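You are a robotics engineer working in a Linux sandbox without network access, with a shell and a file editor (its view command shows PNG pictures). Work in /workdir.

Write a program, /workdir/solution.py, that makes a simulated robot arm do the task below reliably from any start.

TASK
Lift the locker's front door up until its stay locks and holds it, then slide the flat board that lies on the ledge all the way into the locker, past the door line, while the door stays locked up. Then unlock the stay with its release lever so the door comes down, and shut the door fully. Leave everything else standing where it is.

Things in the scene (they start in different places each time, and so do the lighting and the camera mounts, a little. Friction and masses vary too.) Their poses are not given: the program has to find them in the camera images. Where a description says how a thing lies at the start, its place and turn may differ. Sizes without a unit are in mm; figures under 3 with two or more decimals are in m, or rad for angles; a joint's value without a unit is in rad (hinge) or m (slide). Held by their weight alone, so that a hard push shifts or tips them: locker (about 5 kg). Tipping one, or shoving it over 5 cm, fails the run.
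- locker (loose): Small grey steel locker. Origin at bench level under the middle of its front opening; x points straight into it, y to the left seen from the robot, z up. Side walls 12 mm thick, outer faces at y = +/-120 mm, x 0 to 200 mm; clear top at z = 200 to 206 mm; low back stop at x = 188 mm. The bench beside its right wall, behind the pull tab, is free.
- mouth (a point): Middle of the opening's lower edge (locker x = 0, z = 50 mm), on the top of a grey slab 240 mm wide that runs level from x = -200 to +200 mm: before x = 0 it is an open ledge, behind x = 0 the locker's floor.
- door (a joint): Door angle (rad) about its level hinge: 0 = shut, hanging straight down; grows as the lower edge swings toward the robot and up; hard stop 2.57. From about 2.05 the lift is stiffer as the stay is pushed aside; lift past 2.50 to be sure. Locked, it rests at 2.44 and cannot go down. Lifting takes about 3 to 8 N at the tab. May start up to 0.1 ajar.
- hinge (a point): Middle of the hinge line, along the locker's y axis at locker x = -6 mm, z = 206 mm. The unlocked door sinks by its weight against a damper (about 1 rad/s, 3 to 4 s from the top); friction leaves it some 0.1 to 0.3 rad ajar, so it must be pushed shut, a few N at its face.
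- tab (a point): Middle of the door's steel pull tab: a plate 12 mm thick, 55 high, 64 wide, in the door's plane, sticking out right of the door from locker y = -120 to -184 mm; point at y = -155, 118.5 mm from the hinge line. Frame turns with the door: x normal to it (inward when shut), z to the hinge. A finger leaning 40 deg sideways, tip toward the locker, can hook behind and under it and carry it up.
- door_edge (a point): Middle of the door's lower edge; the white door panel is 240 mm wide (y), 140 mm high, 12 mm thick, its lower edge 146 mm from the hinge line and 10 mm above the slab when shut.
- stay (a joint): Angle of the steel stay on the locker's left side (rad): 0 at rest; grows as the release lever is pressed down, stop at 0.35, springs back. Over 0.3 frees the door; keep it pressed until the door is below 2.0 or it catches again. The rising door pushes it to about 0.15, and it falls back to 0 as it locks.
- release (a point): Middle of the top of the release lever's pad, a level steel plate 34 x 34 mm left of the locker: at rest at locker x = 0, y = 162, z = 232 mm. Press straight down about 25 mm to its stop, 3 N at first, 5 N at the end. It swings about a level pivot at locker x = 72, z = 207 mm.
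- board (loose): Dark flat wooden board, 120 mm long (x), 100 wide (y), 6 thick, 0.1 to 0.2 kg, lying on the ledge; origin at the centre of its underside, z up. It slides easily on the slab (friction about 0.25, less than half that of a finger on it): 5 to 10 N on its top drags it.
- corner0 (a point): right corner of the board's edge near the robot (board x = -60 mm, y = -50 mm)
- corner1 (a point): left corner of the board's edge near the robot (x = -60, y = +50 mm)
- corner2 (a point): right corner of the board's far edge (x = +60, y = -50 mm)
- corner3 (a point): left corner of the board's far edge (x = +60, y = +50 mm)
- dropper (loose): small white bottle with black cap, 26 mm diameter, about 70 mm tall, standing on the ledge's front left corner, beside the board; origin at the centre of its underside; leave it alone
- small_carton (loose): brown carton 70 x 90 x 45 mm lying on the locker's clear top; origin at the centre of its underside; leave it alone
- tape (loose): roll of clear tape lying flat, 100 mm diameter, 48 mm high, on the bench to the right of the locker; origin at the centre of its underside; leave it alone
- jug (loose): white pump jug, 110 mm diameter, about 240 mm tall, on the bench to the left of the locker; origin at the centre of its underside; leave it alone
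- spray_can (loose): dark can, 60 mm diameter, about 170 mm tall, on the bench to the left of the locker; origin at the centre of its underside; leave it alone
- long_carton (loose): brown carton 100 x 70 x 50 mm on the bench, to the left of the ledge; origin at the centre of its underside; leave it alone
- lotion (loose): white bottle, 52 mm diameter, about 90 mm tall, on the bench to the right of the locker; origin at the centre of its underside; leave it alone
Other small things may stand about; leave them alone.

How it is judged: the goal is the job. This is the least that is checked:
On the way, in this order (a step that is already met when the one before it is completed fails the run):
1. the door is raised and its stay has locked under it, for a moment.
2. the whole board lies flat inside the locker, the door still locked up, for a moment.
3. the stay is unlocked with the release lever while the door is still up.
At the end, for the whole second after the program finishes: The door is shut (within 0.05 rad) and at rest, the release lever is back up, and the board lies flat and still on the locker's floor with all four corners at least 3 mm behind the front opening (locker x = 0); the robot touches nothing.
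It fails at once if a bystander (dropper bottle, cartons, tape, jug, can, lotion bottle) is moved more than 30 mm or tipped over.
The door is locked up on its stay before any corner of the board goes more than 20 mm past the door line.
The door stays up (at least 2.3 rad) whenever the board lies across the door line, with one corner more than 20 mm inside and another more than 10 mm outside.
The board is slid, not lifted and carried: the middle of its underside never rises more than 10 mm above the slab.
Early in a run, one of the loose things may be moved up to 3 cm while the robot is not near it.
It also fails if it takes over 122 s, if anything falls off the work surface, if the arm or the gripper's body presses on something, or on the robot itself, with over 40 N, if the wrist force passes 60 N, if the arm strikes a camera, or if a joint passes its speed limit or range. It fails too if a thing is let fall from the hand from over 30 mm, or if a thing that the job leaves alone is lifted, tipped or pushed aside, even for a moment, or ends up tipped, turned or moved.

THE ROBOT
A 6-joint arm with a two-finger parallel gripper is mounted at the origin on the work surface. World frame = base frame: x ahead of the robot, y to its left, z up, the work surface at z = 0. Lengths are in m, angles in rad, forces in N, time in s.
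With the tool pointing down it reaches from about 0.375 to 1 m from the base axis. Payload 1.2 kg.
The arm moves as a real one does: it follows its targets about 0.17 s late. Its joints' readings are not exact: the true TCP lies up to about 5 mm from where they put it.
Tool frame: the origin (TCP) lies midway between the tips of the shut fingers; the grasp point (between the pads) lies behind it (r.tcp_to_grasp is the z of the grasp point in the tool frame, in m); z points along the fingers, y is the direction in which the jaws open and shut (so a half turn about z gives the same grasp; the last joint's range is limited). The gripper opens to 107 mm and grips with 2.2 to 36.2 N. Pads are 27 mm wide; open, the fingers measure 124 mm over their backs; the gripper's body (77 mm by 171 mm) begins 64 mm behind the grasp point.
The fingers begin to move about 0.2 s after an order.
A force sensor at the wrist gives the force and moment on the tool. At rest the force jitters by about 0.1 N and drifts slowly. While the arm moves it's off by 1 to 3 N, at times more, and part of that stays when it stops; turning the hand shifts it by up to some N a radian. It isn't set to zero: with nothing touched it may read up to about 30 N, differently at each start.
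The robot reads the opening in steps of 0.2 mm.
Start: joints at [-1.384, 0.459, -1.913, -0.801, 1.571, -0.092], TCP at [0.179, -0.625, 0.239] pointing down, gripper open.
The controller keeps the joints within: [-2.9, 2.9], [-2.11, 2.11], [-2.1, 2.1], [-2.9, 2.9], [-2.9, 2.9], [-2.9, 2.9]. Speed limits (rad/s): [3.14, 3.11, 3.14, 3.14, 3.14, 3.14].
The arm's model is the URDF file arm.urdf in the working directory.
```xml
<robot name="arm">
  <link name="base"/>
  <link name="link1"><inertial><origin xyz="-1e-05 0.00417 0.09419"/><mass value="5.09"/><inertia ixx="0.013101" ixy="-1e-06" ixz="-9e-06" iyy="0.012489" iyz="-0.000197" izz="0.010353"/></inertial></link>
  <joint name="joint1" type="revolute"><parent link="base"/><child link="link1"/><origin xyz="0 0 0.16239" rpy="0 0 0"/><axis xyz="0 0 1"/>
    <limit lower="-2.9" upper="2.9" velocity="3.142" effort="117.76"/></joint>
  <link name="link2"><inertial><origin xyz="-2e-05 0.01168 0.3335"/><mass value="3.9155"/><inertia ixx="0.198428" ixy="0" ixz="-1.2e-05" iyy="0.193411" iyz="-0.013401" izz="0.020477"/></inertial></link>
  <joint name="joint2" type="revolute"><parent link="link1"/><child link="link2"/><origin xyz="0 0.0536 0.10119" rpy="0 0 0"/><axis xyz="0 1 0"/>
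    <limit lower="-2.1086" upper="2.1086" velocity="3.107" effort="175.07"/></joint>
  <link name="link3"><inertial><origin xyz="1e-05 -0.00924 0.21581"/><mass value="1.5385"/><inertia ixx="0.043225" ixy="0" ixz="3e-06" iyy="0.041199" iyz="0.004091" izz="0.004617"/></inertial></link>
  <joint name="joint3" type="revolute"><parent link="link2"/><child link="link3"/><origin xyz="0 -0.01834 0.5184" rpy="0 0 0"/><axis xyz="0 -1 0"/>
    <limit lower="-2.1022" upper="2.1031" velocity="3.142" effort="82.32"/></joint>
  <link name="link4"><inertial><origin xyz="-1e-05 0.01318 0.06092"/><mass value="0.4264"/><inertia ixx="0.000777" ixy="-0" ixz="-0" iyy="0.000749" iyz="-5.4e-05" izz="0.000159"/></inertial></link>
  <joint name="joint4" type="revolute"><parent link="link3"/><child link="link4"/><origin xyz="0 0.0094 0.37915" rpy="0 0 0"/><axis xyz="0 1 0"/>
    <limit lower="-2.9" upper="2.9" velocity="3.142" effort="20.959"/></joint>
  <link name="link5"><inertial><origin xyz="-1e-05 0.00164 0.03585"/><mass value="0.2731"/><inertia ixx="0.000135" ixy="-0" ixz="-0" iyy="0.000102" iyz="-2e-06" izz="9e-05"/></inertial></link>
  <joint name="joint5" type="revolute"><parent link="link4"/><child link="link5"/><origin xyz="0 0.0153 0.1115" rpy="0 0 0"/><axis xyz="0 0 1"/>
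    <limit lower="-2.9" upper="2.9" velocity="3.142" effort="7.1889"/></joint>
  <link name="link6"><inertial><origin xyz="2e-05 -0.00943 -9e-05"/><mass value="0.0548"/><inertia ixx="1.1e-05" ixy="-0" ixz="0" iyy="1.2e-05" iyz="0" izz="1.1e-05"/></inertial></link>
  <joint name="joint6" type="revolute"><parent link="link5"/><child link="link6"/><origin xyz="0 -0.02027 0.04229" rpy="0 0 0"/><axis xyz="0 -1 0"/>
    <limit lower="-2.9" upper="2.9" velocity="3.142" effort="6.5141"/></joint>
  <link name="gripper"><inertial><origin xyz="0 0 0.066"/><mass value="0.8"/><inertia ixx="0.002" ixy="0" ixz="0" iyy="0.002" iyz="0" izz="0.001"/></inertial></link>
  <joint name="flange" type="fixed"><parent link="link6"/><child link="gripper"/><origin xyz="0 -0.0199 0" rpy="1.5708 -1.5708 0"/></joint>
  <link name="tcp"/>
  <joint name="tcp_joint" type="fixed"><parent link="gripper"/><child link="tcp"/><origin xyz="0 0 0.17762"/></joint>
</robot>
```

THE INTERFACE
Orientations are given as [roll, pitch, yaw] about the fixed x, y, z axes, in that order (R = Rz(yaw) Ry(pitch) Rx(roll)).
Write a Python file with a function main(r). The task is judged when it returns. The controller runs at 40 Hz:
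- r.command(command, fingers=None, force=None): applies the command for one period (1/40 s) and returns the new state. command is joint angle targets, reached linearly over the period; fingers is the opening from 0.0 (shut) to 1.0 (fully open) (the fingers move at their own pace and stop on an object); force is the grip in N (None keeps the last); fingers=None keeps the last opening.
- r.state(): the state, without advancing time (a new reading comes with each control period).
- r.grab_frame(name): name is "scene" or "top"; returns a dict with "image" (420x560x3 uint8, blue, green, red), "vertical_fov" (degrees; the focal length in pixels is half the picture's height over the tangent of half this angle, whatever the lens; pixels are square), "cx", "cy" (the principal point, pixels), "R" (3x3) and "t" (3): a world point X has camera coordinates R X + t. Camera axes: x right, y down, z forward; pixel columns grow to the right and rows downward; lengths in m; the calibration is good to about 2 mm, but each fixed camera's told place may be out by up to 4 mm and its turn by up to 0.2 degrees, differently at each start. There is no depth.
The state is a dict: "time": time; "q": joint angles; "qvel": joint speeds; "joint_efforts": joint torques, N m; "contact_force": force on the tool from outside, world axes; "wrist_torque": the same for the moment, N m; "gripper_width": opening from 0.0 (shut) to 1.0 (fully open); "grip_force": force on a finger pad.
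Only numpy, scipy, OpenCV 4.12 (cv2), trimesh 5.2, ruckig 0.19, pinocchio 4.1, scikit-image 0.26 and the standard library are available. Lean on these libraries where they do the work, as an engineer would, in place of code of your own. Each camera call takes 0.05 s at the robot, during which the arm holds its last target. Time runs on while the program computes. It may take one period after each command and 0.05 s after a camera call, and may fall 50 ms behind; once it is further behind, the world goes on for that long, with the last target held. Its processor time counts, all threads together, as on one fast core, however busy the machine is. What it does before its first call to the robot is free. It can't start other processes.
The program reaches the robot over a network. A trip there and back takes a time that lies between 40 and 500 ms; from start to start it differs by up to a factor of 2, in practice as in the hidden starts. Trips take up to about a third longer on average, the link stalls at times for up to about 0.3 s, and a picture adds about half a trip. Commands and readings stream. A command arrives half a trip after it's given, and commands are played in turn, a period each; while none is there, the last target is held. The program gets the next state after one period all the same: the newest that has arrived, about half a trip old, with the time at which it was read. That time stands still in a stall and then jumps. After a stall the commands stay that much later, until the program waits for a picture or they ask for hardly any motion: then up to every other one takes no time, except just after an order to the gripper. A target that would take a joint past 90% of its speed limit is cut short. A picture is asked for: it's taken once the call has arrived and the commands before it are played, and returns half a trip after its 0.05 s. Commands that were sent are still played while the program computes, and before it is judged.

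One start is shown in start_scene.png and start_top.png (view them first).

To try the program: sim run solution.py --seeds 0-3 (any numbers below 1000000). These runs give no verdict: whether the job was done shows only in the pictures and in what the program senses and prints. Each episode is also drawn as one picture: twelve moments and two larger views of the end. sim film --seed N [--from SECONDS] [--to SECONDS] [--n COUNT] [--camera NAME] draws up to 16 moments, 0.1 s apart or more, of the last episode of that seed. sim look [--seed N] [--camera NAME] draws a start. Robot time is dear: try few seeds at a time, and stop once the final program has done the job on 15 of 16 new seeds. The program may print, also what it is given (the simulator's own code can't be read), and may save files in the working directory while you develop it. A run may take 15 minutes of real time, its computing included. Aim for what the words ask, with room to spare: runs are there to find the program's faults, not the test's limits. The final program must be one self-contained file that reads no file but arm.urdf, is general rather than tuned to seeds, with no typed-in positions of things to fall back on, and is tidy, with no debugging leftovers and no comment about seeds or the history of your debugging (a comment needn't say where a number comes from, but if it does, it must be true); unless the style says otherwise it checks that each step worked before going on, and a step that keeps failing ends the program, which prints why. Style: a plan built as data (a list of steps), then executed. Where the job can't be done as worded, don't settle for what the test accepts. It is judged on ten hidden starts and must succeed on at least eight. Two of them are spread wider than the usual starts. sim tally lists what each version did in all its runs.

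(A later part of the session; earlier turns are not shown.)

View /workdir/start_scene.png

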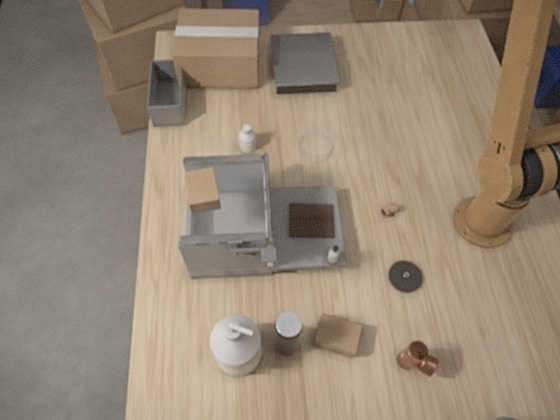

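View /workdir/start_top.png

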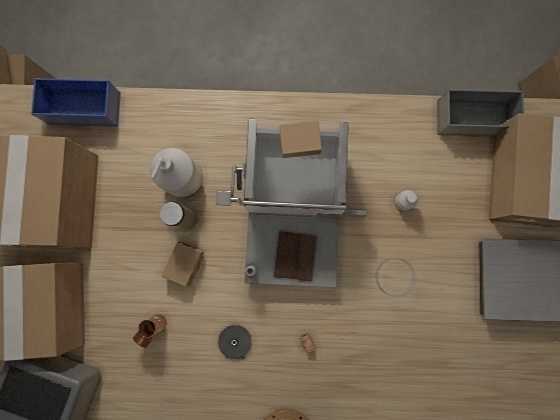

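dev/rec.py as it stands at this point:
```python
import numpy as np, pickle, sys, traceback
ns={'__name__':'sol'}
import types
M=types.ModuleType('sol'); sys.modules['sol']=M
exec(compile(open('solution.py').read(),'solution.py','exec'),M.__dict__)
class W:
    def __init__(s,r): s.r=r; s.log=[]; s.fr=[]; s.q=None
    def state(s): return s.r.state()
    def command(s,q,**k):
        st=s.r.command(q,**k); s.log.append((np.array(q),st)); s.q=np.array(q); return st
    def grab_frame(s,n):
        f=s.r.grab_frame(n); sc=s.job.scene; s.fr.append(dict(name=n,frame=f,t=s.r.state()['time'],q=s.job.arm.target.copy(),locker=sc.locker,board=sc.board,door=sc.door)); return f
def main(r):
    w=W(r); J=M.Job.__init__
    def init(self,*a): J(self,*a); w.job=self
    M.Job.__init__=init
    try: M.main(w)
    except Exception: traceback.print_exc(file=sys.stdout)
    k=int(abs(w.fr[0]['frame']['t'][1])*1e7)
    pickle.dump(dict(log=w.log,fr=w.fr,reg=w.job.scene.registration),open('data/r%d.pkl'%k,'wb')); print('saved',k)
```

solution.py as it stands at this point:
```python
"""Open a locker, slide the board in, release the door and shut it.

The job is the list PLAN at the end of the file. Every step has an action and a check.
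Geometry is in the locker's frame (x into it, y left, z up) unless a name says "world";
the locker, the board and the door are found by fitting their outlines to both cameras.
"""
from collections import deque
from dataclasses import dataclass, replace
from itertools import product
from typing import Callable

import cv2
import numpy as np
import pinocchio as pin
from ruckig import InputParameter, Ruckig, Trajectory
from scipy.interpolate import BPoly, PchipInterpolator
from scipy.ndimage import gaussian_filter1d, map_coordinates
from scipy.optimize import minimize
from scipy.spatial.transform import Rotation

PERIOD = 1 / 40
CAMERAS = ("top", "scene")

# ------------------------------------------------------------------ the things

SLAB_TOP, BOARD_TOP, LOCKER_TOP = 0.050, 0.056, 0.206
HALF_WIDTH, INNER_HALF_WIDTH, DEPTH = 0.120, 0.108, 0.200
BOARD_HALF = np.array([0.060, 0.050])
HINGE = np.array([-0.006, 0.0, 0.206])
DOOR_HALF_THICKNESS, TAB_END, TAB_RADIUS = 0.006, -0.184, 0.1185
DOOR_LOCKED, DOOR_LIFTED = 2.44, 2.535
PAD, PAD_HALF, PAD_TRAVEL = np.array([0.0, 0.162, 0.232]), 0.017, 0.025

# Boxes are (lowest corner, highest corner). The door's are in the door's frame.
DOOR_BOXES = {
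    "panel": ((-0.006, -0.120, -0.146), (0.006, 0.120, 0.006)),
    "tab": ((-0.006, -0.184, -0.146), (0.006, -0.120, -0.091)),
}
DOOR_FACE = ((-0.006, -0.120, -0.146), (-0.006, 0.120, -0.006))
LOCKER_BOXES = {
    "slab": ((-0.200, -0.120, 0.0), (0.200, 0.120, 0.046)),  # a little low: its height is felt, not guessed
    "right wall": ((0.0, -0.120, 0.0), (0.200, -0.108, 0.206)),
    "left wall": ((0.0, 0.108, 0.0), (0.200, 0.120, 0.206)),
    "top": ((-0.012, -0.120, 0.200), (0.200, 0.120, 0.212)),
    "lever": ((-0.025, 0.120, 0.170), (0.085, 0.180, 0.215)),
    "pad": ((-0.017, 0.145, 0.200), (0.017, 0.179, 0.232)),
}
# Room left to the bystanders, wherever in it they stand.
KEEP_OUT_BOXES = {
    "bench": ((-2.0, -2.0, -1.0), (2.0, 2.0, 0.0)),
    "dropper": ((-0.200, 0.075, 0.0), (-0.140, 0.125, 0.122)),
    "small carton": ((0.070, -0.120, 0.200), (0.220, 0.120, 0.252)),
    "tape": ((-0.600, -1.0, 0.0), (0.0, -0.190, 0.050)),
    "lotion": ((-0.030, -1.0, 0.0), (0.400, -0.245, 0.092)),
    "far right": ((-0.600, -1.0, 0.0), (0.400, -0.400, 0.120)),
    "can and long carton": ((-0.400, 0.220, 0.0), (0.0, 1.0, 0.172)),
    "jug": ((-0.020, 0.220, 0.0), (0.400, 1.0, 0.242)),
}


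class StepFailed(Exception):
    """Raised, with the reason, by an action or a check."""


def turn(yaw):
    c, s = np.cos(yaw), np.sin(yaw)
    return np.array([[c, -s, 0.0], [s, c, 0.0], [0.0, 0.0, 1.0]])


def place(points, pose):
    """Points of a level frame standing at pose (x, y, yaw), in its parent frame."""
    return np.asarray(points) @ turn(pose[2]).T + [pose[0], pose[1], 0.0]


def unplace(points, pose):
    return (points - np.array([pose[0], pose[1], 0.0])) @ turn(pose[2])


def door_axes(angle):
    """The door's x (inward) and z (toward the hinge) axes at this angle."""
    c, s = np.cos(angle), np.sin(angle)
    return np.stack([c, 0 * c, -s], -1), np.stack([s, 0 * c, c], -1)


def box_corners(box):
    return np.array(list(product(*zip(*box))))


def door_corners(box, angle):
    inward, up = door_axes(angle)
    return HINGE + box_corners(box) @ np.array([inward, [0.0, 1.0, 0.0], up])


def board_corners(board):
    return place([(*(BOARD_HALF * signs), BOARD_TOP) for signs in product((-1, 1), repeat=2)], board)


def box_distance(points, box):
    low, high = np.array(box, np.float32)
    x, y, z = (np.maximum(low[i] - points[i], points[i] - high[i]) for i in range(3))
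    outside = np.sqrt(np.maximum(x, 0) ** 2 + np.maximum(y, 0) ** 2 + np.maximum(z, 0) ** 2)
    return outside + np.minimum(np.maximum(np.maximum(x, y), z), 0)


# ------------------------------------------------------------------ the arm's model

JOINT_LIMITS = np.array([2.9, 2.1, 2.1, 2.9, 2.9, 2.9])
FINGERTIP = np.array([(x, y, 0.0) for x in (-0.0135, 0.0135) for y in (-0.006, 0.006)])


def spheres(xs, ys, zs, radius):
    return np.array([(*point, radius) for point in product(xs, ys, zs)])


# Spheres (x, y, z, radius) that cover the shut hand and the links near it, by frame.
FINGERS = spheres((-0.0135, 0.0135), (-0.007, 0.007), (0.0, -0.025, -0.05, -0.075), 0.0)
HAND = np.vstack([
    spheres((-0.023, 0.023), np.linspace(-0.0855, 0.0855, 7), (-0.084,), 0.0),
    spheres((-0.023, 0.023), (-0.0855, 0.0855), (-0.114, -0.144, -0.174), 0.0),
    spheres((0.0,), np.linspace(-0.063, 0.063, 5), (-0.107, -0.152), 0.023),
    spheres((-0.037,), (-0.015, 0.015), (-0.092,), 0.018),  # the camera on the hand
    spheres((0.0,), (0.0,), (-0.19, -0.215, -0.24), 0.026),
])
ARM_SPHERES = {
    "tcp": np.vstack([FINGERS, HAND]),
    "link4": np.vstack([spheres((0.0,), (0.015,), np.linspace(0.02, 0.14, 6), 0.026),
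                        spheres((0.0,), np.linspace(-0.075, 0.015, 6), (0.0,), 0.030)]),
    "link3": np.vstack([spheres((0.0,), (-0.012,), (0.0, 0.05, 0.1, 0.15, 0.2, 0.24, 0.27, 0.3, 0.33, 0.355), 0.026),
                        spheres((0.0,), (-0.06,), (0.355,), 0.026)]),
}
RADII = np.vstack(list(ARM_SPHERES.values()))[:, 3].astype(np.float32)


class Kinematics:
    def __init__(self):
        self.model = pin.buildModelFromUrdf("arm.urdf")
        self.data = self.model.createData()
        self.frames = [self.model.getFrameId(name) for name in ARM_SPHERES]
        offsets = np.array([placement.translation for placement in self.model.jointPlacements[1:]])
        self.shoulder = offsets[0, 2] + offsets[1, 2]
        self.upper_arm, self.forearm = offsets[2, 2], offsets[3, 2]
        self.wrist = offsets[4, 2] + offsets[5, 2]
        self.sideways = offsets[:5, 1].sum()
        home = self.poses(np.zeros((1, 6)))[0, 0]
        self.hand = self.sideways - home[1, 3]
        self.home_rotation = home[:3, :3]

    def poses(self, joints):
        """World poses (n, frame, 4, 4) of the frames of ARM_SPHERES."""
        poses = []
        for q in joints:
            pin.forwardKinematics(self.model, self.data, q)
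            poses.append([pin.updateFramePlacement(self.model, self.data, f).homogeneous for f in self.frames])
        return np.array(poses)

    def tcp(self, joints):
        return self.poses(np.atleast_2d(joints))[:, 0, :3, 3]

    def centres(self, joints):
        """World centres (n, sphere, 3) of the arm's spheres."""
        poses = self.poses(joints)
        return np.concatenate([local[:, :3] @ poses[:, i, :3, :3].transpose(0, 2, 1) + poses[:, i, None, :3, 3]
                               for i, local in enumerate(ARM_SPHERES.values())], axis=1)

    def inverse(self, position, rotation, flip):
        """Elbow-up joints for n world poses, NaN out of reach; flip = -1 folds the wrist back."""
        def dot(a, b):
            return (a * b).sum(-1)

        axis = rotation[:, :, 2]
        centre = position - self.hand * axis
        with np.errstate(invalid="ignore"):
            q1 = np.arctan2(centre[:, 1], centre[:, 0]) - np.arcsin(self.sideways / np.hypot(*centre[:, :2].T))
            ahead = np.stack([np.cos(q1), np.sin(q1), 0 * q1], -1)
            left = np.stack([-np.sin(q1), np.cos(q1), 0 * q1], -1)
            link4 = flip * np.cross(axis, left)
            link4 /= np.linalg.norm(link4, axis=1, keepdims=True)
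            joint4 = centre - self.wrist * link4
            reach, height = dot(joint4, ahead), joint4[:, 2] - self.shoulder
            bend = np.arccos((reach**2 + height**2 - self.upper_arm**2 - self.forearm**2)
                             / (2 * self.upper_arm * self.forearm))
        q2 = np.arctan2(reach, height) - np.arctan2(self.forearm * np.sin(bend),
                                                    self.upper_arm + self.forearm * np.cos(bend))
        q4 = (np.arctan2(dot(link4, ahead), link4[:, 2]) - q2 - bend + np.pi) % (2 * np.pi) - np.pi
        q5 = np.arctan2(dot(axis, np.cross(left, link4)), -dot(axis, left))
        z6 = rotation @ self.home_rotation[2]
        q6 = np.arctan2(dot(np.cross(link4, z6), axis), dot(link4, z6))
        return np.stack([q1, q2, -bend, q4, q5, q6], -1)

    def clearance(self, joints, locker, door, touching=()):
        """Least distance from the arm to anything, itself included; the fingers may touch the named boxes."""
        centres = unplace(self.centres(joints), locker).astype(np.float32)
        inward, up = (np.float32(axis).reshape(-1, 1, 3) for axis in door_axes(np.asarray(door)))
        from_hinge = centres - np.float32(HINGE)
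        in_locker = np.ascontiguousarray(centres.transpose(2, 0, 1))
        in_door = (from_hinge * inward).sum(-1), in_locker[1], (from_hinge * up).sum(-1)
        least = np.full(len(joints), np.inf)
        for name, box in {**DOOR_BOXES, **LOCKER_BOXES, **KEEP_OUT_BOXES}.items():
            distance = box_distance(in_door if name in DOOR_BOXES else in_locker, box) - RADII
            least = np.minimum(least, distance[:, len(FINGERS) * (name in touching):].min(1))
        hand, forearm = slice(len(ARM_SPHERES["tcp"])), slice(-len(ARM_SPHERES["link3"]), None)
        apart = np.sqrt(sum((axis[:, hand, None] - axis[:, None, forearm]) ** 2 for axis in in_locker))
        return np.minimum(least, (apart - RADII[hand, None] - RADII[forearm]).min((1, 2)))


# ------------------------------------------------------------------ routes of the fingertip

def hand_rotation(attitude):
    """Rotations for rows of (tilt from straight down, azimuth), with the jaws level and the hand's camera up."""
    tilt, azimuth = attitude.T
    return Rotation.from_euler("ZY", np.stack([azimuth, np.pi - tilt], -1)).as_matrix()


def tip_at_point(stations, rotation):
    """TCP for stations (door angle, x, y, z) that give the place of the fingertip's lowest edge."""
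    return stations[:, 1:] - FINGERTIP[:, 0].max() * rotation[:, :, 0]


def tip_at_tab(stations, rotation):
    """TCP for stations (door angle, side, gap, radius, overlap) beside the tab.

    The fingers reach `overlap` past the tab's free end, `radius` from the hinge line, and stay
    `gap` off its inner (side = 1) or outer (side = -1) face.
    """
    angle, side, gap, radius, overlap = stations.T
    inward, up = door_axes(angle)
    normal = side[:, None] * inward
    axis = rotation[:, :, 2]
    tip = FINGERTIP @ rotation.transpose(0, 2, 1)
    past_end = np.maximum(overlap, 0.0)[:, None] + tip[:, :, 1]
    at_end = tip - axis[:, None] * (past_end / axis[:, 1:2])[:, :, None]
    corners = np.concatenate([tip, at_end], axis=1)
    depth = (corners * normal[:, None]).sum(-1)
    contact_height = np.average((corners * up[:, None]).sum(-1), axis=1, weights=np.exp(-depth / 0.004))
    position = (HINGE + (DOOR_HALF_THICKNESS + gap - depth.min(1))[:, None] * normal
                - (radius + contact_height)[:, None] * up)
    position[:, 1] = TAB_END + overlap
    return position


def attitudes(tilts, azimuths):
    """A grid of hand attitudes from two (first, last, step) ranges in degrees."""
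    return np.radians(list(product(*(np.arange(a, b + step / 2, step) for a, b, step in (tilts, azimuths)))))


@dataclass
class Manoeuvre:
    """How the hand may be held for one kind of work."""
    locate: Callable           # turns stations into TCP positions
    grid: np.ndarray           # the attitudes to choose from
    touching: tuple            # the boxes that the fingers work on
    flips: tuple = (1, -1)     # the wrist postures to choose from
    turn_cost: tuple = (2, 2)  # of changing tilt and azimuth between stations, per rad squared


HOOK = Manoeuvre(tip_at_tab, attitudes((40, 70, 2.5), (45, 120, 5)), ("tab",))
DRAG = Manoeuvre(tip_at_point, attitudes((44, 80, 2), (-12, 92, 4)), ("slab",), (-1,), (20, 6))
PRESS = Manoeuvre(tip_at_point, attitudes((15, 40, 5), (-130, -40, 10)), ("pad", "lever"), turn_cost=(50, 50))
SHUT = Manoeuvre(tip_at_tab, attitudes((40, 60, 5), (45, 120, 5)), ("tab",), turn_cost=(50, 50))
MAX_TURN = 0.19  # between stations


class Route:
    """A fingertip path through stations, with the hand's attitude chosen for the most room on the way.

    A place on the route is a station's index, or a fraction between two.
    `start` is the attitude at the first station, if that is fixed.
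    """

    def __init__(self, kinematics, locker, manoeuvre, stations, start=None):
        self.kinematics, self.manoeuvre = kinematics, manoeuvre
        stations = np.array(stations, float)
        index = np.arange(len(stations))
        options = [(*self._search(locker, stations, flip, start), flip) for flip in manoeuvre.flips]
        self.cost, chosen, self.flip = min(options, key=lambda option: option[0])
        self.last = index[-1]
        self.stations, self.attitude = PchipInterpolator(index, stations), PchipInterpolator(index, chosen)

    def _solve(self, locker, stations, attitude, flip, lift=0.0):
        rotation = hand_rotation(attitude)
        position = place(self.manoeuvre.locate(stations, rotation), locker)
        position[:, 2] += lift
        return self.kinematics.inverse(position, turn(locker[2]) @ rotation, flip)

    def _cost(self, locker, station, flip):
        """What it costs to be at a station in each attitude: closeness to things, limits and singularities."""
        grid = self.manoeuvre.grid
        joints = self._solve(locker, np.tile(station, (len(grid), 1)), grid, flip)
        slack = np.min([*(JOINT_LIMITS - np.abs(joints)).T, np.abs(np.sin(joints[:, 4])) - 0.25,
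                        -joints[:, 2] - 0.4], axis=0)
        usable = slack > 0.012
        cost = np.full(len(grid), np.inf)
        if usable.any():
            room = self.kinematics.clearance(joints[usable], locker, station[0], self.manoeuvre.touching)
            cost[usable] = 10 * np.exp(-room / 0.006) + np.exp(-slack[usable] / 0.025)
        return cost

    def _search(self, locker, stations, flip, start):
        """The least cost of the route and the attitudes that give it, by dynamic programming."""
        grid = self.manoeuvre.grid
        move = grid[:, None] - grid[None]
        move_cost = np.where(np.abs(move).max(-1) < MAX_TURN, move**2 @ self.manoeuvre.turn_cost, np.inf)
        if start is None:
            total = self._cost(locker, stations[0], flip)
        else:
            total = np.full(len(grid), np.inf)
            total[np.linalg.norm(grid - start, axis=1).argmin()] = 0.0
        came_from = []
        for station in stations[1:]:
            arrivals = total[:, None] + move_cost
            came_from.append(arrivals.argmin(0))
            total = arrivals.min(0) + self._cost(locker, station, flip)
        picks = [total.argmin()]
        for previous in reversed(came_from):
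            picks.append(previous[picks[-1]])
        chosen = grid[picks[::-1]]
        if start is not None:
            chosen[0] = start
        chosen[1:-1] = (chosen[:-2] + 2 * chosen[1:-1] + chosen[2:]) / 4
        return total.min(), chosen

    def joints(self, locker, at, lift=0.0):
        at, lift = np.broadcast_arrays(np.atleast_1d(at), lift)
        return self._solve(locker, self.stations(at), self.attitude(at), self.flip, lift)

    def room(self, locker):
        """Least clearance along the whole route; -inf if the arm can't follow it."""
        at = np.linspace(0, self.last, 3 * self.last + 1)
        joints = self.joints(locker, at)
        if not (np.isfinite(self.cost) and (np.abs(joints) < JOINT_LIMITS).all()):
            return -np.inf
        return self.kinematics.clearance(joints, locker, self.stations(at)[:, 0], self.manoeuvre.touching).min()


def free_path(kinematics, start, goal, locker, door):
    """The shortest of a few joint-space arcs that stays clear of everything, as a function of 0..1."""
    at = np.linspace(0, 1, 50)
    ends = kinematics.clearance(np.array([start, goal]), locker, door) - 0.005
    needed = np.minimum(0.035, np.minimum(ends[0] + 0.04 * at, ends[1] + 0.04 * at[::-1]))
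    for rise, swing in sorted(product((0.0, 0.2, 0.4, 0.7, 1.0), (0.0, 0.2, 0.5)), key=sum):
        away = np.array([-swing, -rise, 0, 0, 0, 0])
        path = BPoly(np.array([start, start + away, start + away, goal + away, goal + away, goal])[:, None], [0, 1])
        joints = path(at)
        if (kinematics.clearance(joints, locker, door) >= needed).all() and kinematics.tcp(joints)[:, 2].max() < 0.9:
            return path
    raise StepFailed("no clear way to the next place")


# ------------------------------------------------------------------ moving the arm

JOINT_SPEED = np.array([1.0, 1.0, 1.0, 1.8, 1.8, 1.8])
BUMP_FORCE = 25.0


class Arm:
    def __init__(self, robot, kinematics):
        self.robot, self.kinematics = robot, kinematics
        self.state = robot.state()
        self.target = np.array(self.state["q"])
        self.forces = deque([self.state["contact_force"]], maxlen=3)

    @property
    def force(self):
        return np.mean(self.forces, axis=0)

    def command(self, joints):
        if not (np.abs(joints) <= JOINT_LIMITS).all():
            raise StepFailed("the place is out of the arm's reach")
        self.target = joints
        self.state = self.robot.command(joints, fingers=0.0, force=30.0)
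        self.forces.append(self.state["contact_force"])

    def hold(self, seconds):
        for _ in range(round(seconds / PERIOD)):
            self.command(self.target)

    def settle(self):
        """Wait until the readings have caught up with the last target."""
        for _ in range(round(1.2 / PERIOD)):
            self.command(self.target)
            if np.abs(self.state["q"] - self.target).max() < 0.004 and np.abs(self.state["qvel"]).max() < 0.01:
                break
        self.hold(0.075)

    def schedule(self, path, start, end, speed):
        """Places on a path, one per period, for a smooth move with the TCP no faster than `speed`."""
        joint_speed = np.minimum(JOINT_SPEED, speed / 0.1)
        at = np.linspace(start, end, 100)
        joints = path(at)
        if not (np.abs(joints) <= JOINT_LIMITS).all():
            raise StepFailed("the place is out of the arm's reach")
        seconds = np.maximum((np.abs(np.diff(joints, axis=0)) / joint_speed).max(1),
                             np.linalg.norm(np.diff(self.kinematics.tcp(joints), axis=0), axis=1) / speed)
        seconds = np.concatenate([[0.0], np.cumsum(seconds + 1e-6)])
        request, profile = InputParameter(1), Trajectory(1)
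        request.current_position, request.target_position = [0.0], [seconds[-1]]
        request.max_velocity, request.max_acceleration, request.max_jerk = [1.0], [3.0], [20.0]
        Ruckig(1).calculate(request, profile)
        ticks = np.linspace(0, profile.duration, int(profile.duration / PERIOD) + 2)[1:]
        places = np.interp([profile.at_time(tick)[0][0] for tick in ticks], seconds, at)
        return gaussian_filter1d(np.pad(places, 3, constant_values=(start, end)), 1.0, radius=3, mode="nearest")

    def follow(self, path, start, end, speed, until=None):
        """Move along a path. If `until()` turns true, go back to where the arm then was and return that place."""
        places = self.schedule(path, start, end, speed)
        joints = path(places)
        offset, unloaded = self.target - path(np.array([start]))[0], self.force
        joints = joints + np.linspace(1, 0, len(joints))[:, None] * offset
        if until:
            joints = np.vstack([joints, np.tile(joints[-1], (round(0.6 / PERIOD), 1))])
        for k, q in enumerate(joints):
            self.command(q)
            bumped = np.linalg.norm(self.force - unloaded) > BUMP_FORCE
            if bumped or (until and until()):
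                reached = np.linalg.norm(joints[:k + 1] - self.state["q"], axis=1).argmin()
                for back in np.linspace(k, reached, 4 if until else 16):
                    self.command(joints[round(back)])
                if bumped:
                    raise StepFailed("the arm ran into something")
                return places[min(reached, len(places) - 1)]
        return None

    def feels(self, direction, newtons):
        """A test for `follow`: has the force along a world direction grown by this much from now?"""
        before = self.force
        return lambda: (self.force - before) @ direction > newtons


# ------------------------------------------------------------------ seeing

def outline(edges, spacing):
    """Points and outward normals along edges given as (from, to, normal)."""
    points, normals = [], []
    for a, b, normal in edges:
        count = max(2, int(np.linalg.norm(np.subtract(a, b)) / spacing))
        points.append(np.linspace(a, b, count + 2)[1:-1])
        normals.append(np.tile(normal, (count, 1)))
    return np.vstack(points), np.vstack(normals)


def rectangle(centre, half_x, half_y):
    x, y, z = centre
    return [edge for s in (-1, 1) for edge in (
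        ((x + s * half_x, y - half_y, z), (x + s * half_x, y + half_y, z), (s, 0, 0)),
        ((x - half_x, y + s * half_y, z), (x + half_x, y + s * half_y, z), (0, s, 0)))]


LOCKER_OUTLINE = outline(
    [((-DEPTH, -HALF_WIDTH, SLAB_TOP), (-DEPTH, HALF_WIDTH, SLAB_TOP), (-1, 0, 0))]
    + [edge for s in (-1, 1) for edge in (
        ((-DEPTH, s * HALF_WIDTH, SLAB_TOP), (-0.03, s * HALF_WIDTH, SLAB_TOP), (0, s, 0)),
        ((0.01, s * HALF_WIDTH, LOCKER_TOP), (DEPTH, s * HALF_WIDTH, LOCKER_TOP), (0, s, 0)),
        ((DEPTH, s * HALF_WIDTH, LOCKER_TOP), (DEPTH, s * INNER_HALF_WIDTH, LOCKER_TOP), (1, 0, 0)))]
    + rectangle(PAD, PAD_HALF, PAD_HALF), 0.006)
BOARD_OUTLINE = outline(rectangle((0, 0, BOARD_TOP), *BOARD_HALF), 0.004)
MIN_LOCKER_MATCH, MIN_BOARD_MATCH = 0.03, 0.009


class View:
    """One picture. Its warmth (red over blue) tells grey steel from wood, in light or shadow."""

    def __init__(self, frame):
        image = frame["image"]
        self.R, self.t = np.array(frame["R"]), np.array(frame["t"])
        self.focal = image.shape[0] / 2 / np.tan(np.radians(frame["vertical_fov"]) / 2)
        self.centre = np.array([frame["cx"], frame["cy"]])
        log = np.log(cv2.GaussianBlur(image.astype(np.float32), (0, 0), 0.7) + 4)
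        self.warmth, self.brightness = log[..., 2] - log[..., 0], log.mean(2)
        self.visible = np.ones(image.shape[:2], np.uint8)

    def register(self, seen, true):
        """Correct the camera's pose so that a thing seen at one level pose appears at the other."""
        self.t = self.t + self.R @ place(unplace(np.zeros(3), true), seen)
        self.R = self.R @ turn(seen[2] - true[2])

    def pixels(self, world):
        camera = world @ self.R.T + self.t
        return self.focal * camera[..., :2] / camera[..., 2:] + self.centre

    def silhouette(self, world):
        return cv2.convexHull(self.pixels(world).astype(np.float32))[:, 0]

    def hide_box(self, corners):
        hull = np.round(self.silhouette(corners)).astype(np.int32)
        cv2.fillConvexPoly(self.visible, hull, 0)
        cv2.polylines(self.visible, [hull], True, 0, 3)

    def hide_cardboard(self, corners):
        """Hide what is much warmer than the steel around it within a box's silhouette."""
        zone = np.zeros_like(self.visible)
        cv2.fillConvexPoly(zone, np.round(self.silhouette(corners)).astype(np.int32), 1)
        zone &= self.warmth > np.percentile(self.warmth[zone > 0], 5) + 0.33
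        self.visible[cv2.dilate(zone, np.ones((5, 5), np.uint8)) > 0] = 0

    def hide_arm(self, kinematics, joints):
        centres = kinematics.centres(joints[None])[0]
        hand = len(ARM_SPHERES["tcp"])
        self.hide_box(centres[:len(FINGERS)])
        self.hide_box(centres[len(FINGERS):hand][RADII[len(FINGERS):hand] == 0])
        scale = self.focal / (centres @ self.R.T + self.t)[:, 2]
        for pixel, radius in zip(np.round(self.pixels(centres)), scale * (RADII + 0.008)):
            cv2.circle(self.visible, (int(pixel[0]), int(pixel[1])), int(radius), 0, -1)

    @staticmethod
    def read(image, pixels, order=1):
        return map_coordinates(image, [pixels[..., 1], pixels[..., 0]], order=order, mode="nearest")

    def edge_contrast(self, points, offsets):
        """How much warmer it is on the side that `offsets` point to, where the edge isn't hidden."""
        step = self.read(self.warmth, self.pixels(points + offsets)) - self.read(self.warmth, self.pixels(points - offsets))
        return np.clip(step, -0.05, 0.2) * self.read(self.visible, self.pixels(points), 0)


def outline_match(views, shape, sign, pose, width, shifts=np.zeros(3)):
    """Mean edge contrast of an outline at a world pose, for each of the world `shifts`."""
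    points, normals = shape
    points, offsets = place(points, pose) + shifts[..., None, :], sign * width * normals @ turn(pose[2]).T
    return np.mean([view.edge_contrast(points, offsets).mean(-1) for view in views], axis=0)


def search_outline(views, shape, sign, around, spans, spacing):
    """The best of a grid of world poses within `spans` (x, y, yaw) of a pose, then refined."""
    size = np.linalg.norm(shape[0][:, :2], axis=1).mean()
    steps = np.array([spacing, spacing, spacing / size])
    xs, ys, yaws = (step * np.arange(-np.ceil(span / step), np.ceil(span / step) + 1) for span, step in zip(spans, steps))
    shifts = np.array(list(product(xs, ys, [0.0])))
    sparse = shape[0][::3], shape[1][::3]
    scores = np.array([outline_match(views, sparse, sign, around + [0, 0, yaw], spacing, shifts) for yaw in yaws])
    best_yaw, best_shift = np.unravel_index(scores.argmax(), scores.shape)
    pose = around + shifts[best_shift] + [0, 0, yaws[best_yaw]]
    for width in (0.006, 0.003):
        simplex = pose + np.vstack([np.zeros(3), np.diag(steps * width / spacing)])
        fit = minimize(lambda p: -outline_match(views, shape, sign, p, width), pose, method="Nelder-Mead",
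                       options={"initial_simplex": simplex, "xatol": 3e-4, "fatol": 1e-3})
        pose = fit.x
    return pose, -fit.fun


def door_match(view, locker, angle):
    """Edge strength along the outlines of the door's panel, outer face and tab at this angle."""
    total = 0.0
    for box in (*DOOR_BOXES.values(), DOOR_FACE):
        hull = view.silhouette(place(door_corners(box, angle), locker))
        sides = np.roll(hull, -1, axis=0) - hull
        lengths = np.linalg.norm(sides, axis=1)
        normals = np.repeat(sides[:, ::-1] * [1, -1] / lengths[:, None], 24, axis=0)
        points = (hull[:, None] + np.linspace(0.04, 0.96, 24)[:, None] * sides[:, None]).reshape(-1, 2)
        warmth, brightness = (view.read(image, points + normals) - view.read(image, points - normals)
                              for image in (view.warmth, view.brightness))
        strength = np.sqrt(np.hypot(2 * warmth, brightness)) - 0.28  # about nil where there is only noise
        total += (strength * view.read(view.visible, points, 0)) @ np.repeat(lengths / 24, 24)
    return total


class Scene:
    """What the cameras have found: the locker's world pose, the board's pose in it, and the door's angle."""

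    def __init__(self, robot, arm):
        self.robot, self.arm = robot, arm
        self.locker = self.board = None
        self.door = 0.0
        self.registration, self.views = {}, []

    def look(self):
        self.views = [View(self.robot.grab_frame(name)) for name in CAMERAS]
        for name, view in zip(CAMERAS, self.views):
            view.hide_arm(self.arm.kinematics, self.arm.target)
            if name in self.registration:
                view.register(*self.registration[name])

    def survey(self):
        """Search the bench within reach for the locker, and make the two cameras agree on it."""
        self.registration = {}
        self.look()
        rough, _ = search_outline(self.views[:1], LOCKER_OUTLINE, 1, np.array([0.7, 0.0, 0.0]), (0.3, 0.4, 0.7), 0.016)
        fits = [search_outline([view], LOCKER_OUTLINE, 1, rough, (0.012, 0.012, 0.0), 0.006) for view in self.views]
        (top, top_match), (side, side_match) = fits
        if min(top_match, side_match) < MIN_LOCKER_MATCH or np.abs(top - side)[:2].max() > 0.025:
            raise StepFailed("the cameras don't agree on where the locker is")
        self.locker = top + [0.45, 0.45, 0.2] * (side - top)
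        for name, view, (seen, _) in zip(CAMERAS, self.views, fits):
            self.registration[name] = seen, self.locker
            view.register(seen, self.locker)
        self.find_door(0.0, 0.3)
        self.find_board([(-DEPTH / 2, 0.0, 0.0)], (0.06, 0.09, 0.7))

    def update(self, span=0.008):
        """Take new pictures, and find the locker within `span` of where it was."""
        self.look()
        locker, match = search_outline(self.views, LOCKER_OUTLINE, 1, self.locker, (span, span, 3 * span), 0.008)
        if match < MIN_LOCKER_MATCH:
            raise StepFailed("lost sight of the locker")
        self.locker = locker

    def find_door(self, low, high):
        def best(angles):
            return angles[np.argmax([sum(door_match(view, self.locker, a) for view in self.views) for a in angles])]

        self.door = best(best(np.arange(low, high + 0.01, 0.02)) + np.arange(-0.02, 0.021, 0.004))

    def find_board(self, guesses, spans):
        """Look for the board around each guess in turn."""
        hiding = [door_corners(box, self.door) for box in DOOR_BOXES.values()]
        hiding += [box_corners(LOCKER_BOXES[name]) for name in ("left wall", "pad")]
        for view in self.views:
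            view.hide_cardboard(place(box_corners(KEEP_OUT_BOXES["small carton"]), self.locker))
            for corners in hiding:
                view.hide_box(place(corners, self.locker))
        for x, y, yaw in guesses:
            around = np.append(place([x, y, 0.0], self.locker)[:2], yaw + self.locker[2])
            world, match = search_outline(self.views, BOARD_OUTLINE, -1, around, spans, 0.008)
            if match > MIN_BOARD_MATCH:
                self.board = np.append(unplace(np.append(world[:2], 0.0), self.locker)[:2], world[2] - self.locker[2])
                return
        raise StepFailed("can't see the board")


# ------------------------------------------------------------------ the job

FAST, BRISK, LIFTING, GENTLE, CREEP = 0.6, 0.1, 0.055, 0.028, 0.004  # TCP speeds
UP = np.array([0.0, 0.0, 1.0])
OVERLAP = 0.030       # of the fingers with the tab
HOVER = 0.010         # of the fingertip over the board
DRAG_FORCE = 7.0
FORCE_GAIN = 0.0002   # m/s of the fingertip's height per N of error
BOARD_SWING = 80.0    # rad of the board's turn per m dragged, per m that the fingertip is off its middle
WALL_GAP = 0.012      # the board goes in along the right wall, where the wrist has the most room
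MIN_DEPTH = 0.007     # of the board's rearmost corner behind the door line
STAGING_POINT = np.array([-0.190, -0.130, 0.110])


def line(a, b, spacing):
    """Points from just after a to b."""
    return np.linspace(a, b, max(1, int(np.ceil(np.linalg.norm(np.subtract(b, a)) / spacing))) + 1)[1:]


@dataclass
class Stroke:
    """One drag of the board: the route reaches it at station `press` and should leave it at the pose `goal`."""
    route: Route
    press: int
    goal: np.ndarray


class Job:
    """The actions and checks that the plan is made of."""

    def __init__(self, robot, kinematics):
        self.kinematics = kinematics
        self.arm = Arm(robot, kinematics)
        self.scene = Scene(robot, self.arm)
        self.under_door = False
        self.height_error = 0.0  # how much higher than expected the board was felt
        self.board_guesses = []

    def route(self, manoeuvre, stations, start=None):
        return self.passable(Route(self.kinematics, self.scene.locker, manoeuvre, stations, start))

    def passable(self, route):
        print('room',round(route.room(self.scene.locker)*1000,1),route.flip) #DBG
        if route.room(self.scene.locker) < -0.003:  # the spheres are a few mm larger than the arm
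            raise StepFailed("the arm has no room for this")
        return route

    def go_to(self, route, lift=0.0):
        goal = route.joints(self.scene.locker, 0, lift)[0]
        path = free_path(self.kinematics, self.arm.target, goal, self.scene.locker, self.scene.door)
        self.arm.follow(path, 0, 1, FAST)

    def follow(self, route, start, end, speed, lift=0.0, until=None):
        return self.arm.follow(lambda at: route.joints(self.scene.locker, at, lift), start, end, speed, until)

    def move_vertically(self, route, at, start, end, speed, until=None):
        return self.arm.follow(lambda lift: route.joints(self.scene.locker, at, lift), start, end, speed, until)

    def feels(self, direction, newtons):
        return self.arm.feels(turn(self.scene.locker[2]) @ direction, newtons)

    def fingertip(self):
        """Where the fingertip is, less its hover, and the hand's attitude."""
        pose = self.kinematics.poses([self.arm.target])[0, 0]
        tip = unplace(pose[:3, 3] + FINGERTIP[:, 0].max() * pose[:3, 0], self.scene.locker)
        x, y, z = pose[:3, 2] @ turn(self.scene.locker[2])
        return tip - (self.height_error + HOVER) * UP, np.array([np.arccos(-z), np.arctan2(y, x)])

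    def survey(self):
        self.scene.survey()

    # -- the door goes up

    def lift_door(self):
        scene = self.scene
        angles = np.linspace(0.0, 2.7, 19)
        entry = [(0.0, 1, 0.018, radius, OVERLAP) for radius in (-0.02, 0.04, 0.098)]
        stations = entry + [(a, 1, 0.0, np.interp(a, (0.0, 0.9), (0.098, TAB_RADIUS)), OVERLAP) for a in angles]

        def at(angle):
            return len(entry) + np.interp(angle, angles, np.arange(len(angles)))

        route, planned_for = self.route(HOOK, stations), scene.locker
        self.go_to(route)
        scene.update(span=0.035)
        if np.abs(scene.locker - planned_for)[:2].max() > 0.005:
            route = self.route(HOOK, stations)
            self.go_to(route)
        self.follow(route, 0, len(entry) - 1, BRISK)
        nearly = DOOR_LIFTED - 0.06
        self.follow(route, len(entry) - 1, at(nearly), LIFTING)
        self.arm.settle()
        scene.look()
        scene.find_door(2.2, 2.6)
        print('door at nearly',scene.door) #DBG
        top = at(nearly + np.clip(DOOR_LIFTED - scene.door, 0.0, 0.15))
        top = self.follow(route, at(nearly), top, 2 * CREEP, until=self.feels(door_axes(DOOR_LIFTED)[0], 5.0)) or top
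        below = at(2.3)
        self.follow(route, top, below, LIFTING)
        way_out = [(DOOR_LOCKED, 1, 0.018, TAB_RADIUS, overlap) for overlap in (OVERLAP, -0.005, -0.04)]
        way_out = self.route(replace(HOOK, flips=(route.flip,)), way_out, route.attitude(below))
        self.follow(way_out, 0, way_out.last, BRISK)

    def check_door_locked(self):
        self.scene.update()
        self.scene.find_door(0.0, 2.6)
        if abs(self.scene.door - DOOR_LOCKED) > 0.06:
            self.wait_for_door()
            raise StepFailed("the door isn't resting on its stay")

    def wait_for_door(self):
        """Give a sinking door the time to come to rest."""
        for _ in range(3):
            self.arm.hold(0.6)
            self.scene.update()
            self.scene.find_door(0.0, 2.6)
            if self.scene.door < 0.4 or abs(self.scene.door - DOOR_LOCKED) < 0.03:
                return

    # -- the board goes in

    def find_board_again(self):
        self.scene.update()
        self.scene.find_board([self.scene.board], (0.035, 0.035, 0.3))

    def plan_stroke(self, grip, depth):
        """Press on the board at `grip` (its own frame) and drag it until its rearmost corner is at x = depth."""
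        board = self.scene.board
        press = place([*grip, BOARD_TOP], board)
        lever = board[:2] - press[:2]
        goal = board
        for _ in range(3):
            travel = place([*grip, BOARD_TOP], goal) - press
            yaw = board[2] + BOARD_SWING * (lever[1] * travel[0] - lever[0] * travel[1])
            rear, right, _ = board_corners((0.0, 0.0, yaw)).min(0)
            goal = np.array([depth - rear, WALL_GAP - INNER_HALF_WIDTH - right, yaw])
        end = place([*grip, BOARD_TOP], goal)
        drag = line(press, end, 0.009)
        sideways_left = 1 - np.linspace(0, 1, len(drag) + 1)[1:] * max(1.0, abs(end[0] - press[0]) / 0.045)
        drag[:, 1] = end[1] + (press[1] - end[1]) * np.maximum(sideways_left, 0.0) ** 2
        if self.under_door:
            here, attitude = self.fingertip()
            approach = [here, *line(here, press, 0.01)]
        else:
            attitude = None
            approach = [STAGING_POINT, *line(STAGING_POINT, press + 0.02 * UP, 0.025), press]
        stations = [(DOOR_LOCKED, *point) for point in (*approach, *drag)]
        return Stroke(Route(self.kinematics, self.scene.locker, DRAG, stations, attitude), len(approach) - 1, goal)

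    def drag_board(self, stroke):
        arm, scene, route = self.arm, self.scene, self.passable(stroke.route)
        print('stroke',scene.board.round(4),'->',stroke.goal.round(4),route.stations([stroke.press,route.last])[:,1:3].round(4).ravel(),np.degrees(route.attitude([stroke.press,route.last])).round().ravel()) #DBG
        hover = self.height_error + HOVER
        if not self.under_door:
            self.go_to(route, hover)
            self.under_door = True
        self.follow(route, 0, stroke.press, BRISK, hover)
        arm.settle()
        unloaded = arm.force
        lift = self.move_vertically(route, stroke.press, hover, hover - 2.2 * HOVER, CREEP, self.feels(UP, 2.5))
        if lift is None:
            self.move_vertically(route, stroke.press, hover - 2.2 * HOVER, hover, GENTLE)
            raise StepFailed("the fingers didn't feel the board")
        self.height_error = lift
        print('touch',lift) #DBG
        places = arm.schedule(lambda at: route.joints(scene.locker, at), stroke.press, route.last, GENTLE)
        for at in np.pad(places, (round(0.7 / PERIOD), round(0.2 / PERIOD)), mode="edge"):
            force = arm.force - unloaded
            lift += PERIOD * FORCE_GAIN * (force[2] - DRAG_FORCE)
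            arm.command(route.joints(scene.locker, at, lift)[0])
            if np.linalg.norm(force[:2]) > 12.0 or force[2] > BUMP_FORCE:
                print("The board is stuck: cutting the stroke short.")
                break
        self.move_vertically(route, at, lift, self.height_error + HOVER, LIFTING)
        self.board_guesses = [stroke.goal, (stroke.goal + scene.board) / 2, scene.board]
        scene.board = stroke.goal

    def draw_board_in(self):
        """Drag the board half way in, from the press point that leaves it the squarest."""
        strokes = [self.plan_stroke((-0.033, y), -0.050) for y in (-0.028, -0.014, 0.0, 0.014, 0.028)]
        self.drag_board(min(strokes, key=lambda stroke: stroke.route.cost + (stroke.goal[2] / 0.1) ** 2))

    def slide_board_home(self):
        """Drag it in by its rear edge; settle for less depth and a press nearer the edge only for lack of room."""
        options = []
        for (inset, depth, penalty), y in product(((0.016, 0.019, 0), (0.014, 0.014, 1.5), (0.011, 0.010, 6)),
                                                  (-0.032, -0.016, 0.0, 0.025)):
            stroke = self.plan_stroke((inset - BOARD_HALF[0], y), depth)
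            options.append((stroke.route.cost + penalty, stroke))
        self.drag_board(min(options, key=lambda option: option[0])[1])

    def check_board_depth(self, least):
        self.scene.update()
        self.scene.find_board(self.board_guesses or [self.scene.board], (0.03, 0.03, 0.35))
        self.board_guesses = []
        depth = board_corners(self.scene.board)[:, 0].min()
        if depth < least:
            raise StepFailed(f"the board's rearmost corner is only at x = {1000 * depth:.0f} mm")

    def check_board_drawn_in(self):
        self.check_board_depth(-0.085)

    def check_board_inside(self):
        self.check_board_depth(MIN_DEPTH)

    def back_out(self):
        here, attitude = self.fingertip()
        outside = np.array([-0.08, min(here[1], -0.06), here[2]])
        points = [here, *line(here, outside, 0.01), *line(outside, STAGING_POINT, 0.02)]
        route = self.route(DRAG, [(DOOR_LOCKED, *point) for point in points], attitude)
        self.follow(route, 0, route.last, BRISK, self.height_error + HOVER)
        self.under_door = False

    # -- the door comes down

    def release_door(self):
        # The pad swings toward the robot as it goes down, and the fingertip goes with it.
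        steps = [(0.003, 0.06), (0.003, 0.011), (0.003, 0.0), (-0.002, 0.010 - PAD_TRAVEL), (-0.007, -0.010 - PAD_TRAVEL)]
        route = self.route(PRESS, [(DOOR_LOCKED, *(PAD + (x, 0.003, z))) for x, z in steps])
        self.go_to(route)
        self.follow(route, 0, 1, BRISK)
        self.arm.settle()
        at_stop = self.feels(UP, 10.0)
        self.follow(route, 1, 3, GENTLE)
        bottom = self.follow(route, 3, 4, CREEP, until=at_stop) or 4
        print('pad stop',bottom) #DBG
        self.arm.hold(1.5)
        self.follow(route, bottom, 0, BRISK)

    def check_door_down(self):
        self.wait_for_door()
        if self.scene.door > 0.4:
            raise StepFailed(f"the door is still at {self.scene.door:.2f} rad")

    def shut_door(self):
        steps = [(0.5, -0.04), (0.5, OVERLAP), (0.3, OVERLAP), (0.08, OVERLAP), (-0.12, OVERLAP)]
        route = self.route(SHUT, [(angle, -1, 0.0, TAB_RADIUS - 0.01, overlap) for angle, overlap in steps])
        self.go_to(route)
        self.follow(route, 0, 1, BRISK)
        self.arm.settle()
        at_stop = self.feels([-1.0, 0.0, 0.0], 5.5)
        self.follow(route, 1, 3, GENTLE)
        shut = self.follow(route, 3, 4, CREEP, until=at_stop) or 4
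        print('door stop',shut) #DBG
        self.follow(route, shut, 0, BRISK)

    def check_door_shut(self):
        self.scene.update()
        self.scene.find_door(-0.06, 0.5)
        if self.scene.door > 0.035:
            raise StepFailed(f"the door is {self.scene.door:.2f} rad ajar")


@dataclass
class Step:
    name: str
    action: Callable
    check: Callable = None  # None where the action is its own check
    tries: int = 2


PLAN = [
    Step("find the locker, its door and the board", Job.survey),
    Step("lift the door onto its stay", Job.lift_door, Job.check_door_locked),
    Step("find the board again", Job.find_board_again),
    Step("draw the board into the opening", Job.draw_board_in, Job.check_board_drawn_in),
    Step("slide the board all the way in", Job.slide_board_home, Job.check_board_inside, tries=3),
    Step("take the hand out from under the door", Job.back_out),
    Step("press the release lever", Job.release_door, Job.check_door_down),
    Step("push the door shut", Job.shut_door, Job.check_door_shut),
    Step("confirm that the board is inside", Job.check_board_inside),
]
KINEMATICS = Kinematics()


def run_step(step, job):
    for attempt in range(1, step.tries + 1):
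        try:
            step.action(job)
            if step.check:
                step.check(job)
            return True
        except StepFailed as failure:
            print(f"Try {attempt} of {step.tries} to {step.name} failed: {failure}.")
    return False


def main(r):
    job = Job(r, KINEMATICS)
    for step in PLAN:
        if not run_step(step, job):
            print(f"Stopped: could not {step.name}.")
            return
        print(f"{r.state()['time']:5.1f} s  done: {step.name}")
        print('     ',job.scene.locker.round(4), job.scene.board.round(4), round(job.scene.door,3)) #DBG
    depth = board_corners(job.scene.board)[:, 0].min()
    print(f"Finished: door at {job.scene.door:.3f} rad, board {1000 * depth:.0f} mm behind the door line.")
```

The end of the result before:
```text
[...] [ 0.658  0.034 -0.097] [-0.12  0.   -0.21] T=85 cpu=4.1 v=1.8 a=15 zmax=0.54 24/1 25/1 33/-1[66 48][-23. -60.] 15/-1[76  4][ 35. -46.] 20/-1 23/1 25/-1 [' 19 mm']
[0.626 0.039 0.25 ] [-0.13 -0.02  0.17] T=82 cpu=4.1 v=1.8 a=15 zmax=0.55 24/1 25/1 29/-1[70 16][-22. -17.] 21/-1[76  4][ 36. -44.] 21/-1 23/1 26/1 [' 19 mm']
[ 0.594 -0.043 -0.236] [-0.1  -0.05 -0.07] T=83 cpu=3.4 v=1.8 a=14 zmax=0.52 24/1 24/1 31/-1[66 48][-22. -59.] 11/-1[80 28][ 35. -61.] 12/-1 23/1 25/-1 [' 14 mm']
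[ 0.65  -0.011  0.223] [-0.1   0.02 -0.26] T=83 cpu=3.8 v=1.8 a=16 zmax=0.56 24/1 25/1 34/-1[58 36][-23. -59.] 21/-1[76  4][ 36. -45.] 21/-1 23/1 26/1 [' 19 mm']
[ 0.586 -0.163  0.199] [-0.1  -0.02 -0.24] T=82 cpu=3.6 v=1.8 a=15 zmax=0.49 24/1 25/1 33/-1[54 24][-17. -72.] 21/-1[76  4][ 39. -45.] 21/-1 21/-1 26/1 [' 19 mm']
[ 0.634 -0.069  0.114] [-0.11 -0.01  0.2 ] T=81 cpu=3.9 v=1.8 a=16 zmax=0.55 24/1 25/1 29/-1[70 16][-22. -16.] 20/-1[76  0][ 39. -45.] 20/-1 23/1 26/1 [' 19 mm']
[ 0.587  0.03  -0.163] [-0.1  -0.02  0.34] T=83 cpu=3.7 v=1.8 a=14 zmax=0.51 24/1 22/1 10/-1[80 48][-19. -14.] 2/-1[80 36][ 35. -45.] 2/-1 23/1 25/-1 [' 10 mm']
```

```bash
cd /workdir; python3 - <<'E'
s=open('solution.py').read()
a=s.index("        for x, y, yaw in guesses:");b=s.index("\n\n# ------------------------------------------------------------------ the job")
s=s[:a]+'''        guesses = [np.append(place([x, y, 0.0], self.locker)[:2], yaw + self.locker[2]) for x, y, yaw in guesses]
        fits = [search_outline(self.views, BOARD_OUTLINE, -1, guess, spans, 0.008) for guess in guesses]
        world, match = max(fits, key=lambda fit: fit[1])
        if match < MIN_BOARD_MATCH:
            raise StepFailed("can't see the board")
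        self.board = np.append(unplace(np.append(world[:2], 0.0), self.locker)[:2], world[2] - self.locker[2])
'''+s[b:]
s=s.replace("Look for the board around each guess in turn.","Find the board within `spans` of any of the guessed poses.").replace("y), -0.050)","y), -0.060)")
open('solution.py','w').write(s)
E
sim run dev/rec.py --seeds 0; sim run dev/rec.py --seeds 15
```

```text
seed 0: ran (92.53 s, 4.25 s of it while the program computed)
  peaks (forces smoothed over 0.04 s; joint_speed as a share of its limit): {'wrist_N': 16.76, 'joint_speed': 0.58}
  printed:
      1.4 s  done: find the locker, its door and the board
          [ 0.6351  0.0621 -0.1914] [-0.0969  0.0226  0.3308] 0.016
    room 24.1 1
    door at nearly 2.4800000000000004
    room 21.8 1
     19.8 s  done: lift the door onto its stay
          [ 0.6348  0.0622 -0.1923] [-0.0969  0.0226  0.3308] 2.44
     20.8 s  done: find the board again
          [ 0.6349  0.0622 -0.1924] [-0.0963  0.0221  0.33  ] 2.44
    room 7.5 -1
    stroke [-0.0963  0.0221  0.33  ] -> [ 0.0137 -0.0282  0.3571] [-0.1366  0.0379 -0.027  -0.0135] [77. 67. 78. 44.]
    touch 0.0013933298533958583
     43.1 s  done: draw the board into the opening
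          [ 0.6345  0.0627 -0.1979] [ 0.0094 -0.0177  0.4633] 2.44
    room 15.2 -1
    stroke [ 0.0094 -0.0177  0.4633] -> [ 0.0952 -0.0242  0.4726] [-0.0412 -0.015   0.0446 -0.0219] [78. 48. 80.  8.]
    touch 0.00178943893454353
     57.0 s  done: slide the board all the way in
          [ 0.6346  0.0625 -0.1962] [ 0.0906 -0.0478  0.0062] 2.44
    room 10.3 -1
     61.2 s  done: take the hand out from under the door
          [ 0.6346  0.0625 -0.1962] [ 0.0906 -0.0478  0.0062] 2.44
    room 22.6 1
    pad stop 3.5216636666159813
     76.2 s  done: press the release lever
          [ 0.6351  0.0625 -0.1882] [ 0.0906 -0.0478  0.0062] 0.16
    room 24.3 -1
    door stop 3.3897785632084725
     90.0 s  done: push the door shut
          [ 0.6355  0.062  -0.1889] [ 0.0906 -0.0478  0.0062] 0.008
     91.0 s  done: confirm that the board is inside
          [ 0.6356  0.0619 -0.1887] [ 0.0892 -0.0483  0.0039] 0.008
    Finished: door at 0.008 rad, board 29 mm behind the door line.
    saved 6102388
seed 0 drawn, picture: /workdir/pics/film_20_0.png
1 run
seed 15: ran (88.77 s, 4.3 s of it while the program computed)
  peaks (forces smoothed over 0.04 s; joint_speed as a share of its limit): {'wrist_N': 14.28, 'joint_speed': 0.57}
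  printed:
      1.4 s  done: find the locker, its door and the board
          [ 0.6022  0.0393 -0.1867] [-0.0915  0.0125 -0.0032] 0.004
    room 22.9 1
    door at nearly 2.4720000000000004
    room 21.8 1
     19.9 s  done: lift the door onto its stay
          [ 0.6031  0.039  -0.1852] [-0.0915  0.0125 -0.0032] 2.432
     20.8 s  done: find the board again
          [ 0.6031  0.039  -0.186 ] [-0.0921  0.0125  0.0004] 2.432
    room 22.5 -1
    stroke [-0.0921  0.0125  0.0004] -> [ 0.0066 -0.0378  0.1456] [-0.1251  0.0125 -0.026  -0.0426] [68. 75. 74. 56.]
    touch 0.0009944415444966292
     39.6 s  done: draw the board into the opening
          [ 0.6032  0.039  -0.1853] [-1.000e-04 -2.220e-02  5.519e-01] 2.432
    room 0.5 -1
    stroke [-1.000e-04 -2.220e-02  5.519e-01] -> [ 0.0876 -0.0212  0.5857] [-0.0549 -0.0266  0.033  -0.0274] [76. 56. 80. 32.]
    touch 0.0013905506256443106
     53.3 s  done: slide the board all the way in
          [ 0.6038  0.0389 -0.1846] [ 0.0821 -0.0457  0.163 ] 2.432
    room -0.5 -1
     57.0 s  done: take the hand out from under the door
          [ 0.6038  0.0389 -0.1846] [ 0.0821 -0.0457  0.163 ] 2.432
    room 22.6 1
    pad stop 3.5264551892343867
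     71.7 s  done: press the release lever
          [ 0.6021  0.0396 -0.1878] [ 0.0821 -0.0457  0.163 ] 0.164
    room 24.7 -1
    door stop 3.5819742955133744
     86.3 s  done: push the door shut
          [ 0.6025  0.0391 -0.1835] [ 0.0821 -0.0457  0.163 ] -0.004
     87.2 s  done: confirm that the board is inside
          [ 0.6025  0.0391 -0.1842] [ 0.0852 -0.0457  0.1583] -0.004
    Finished: door at -0.004 rad, board 18 mm behind the door line.
    saved 5964725
seed 15 drawn, picture: /workdir/pics/film_21_15.png
1 run
```

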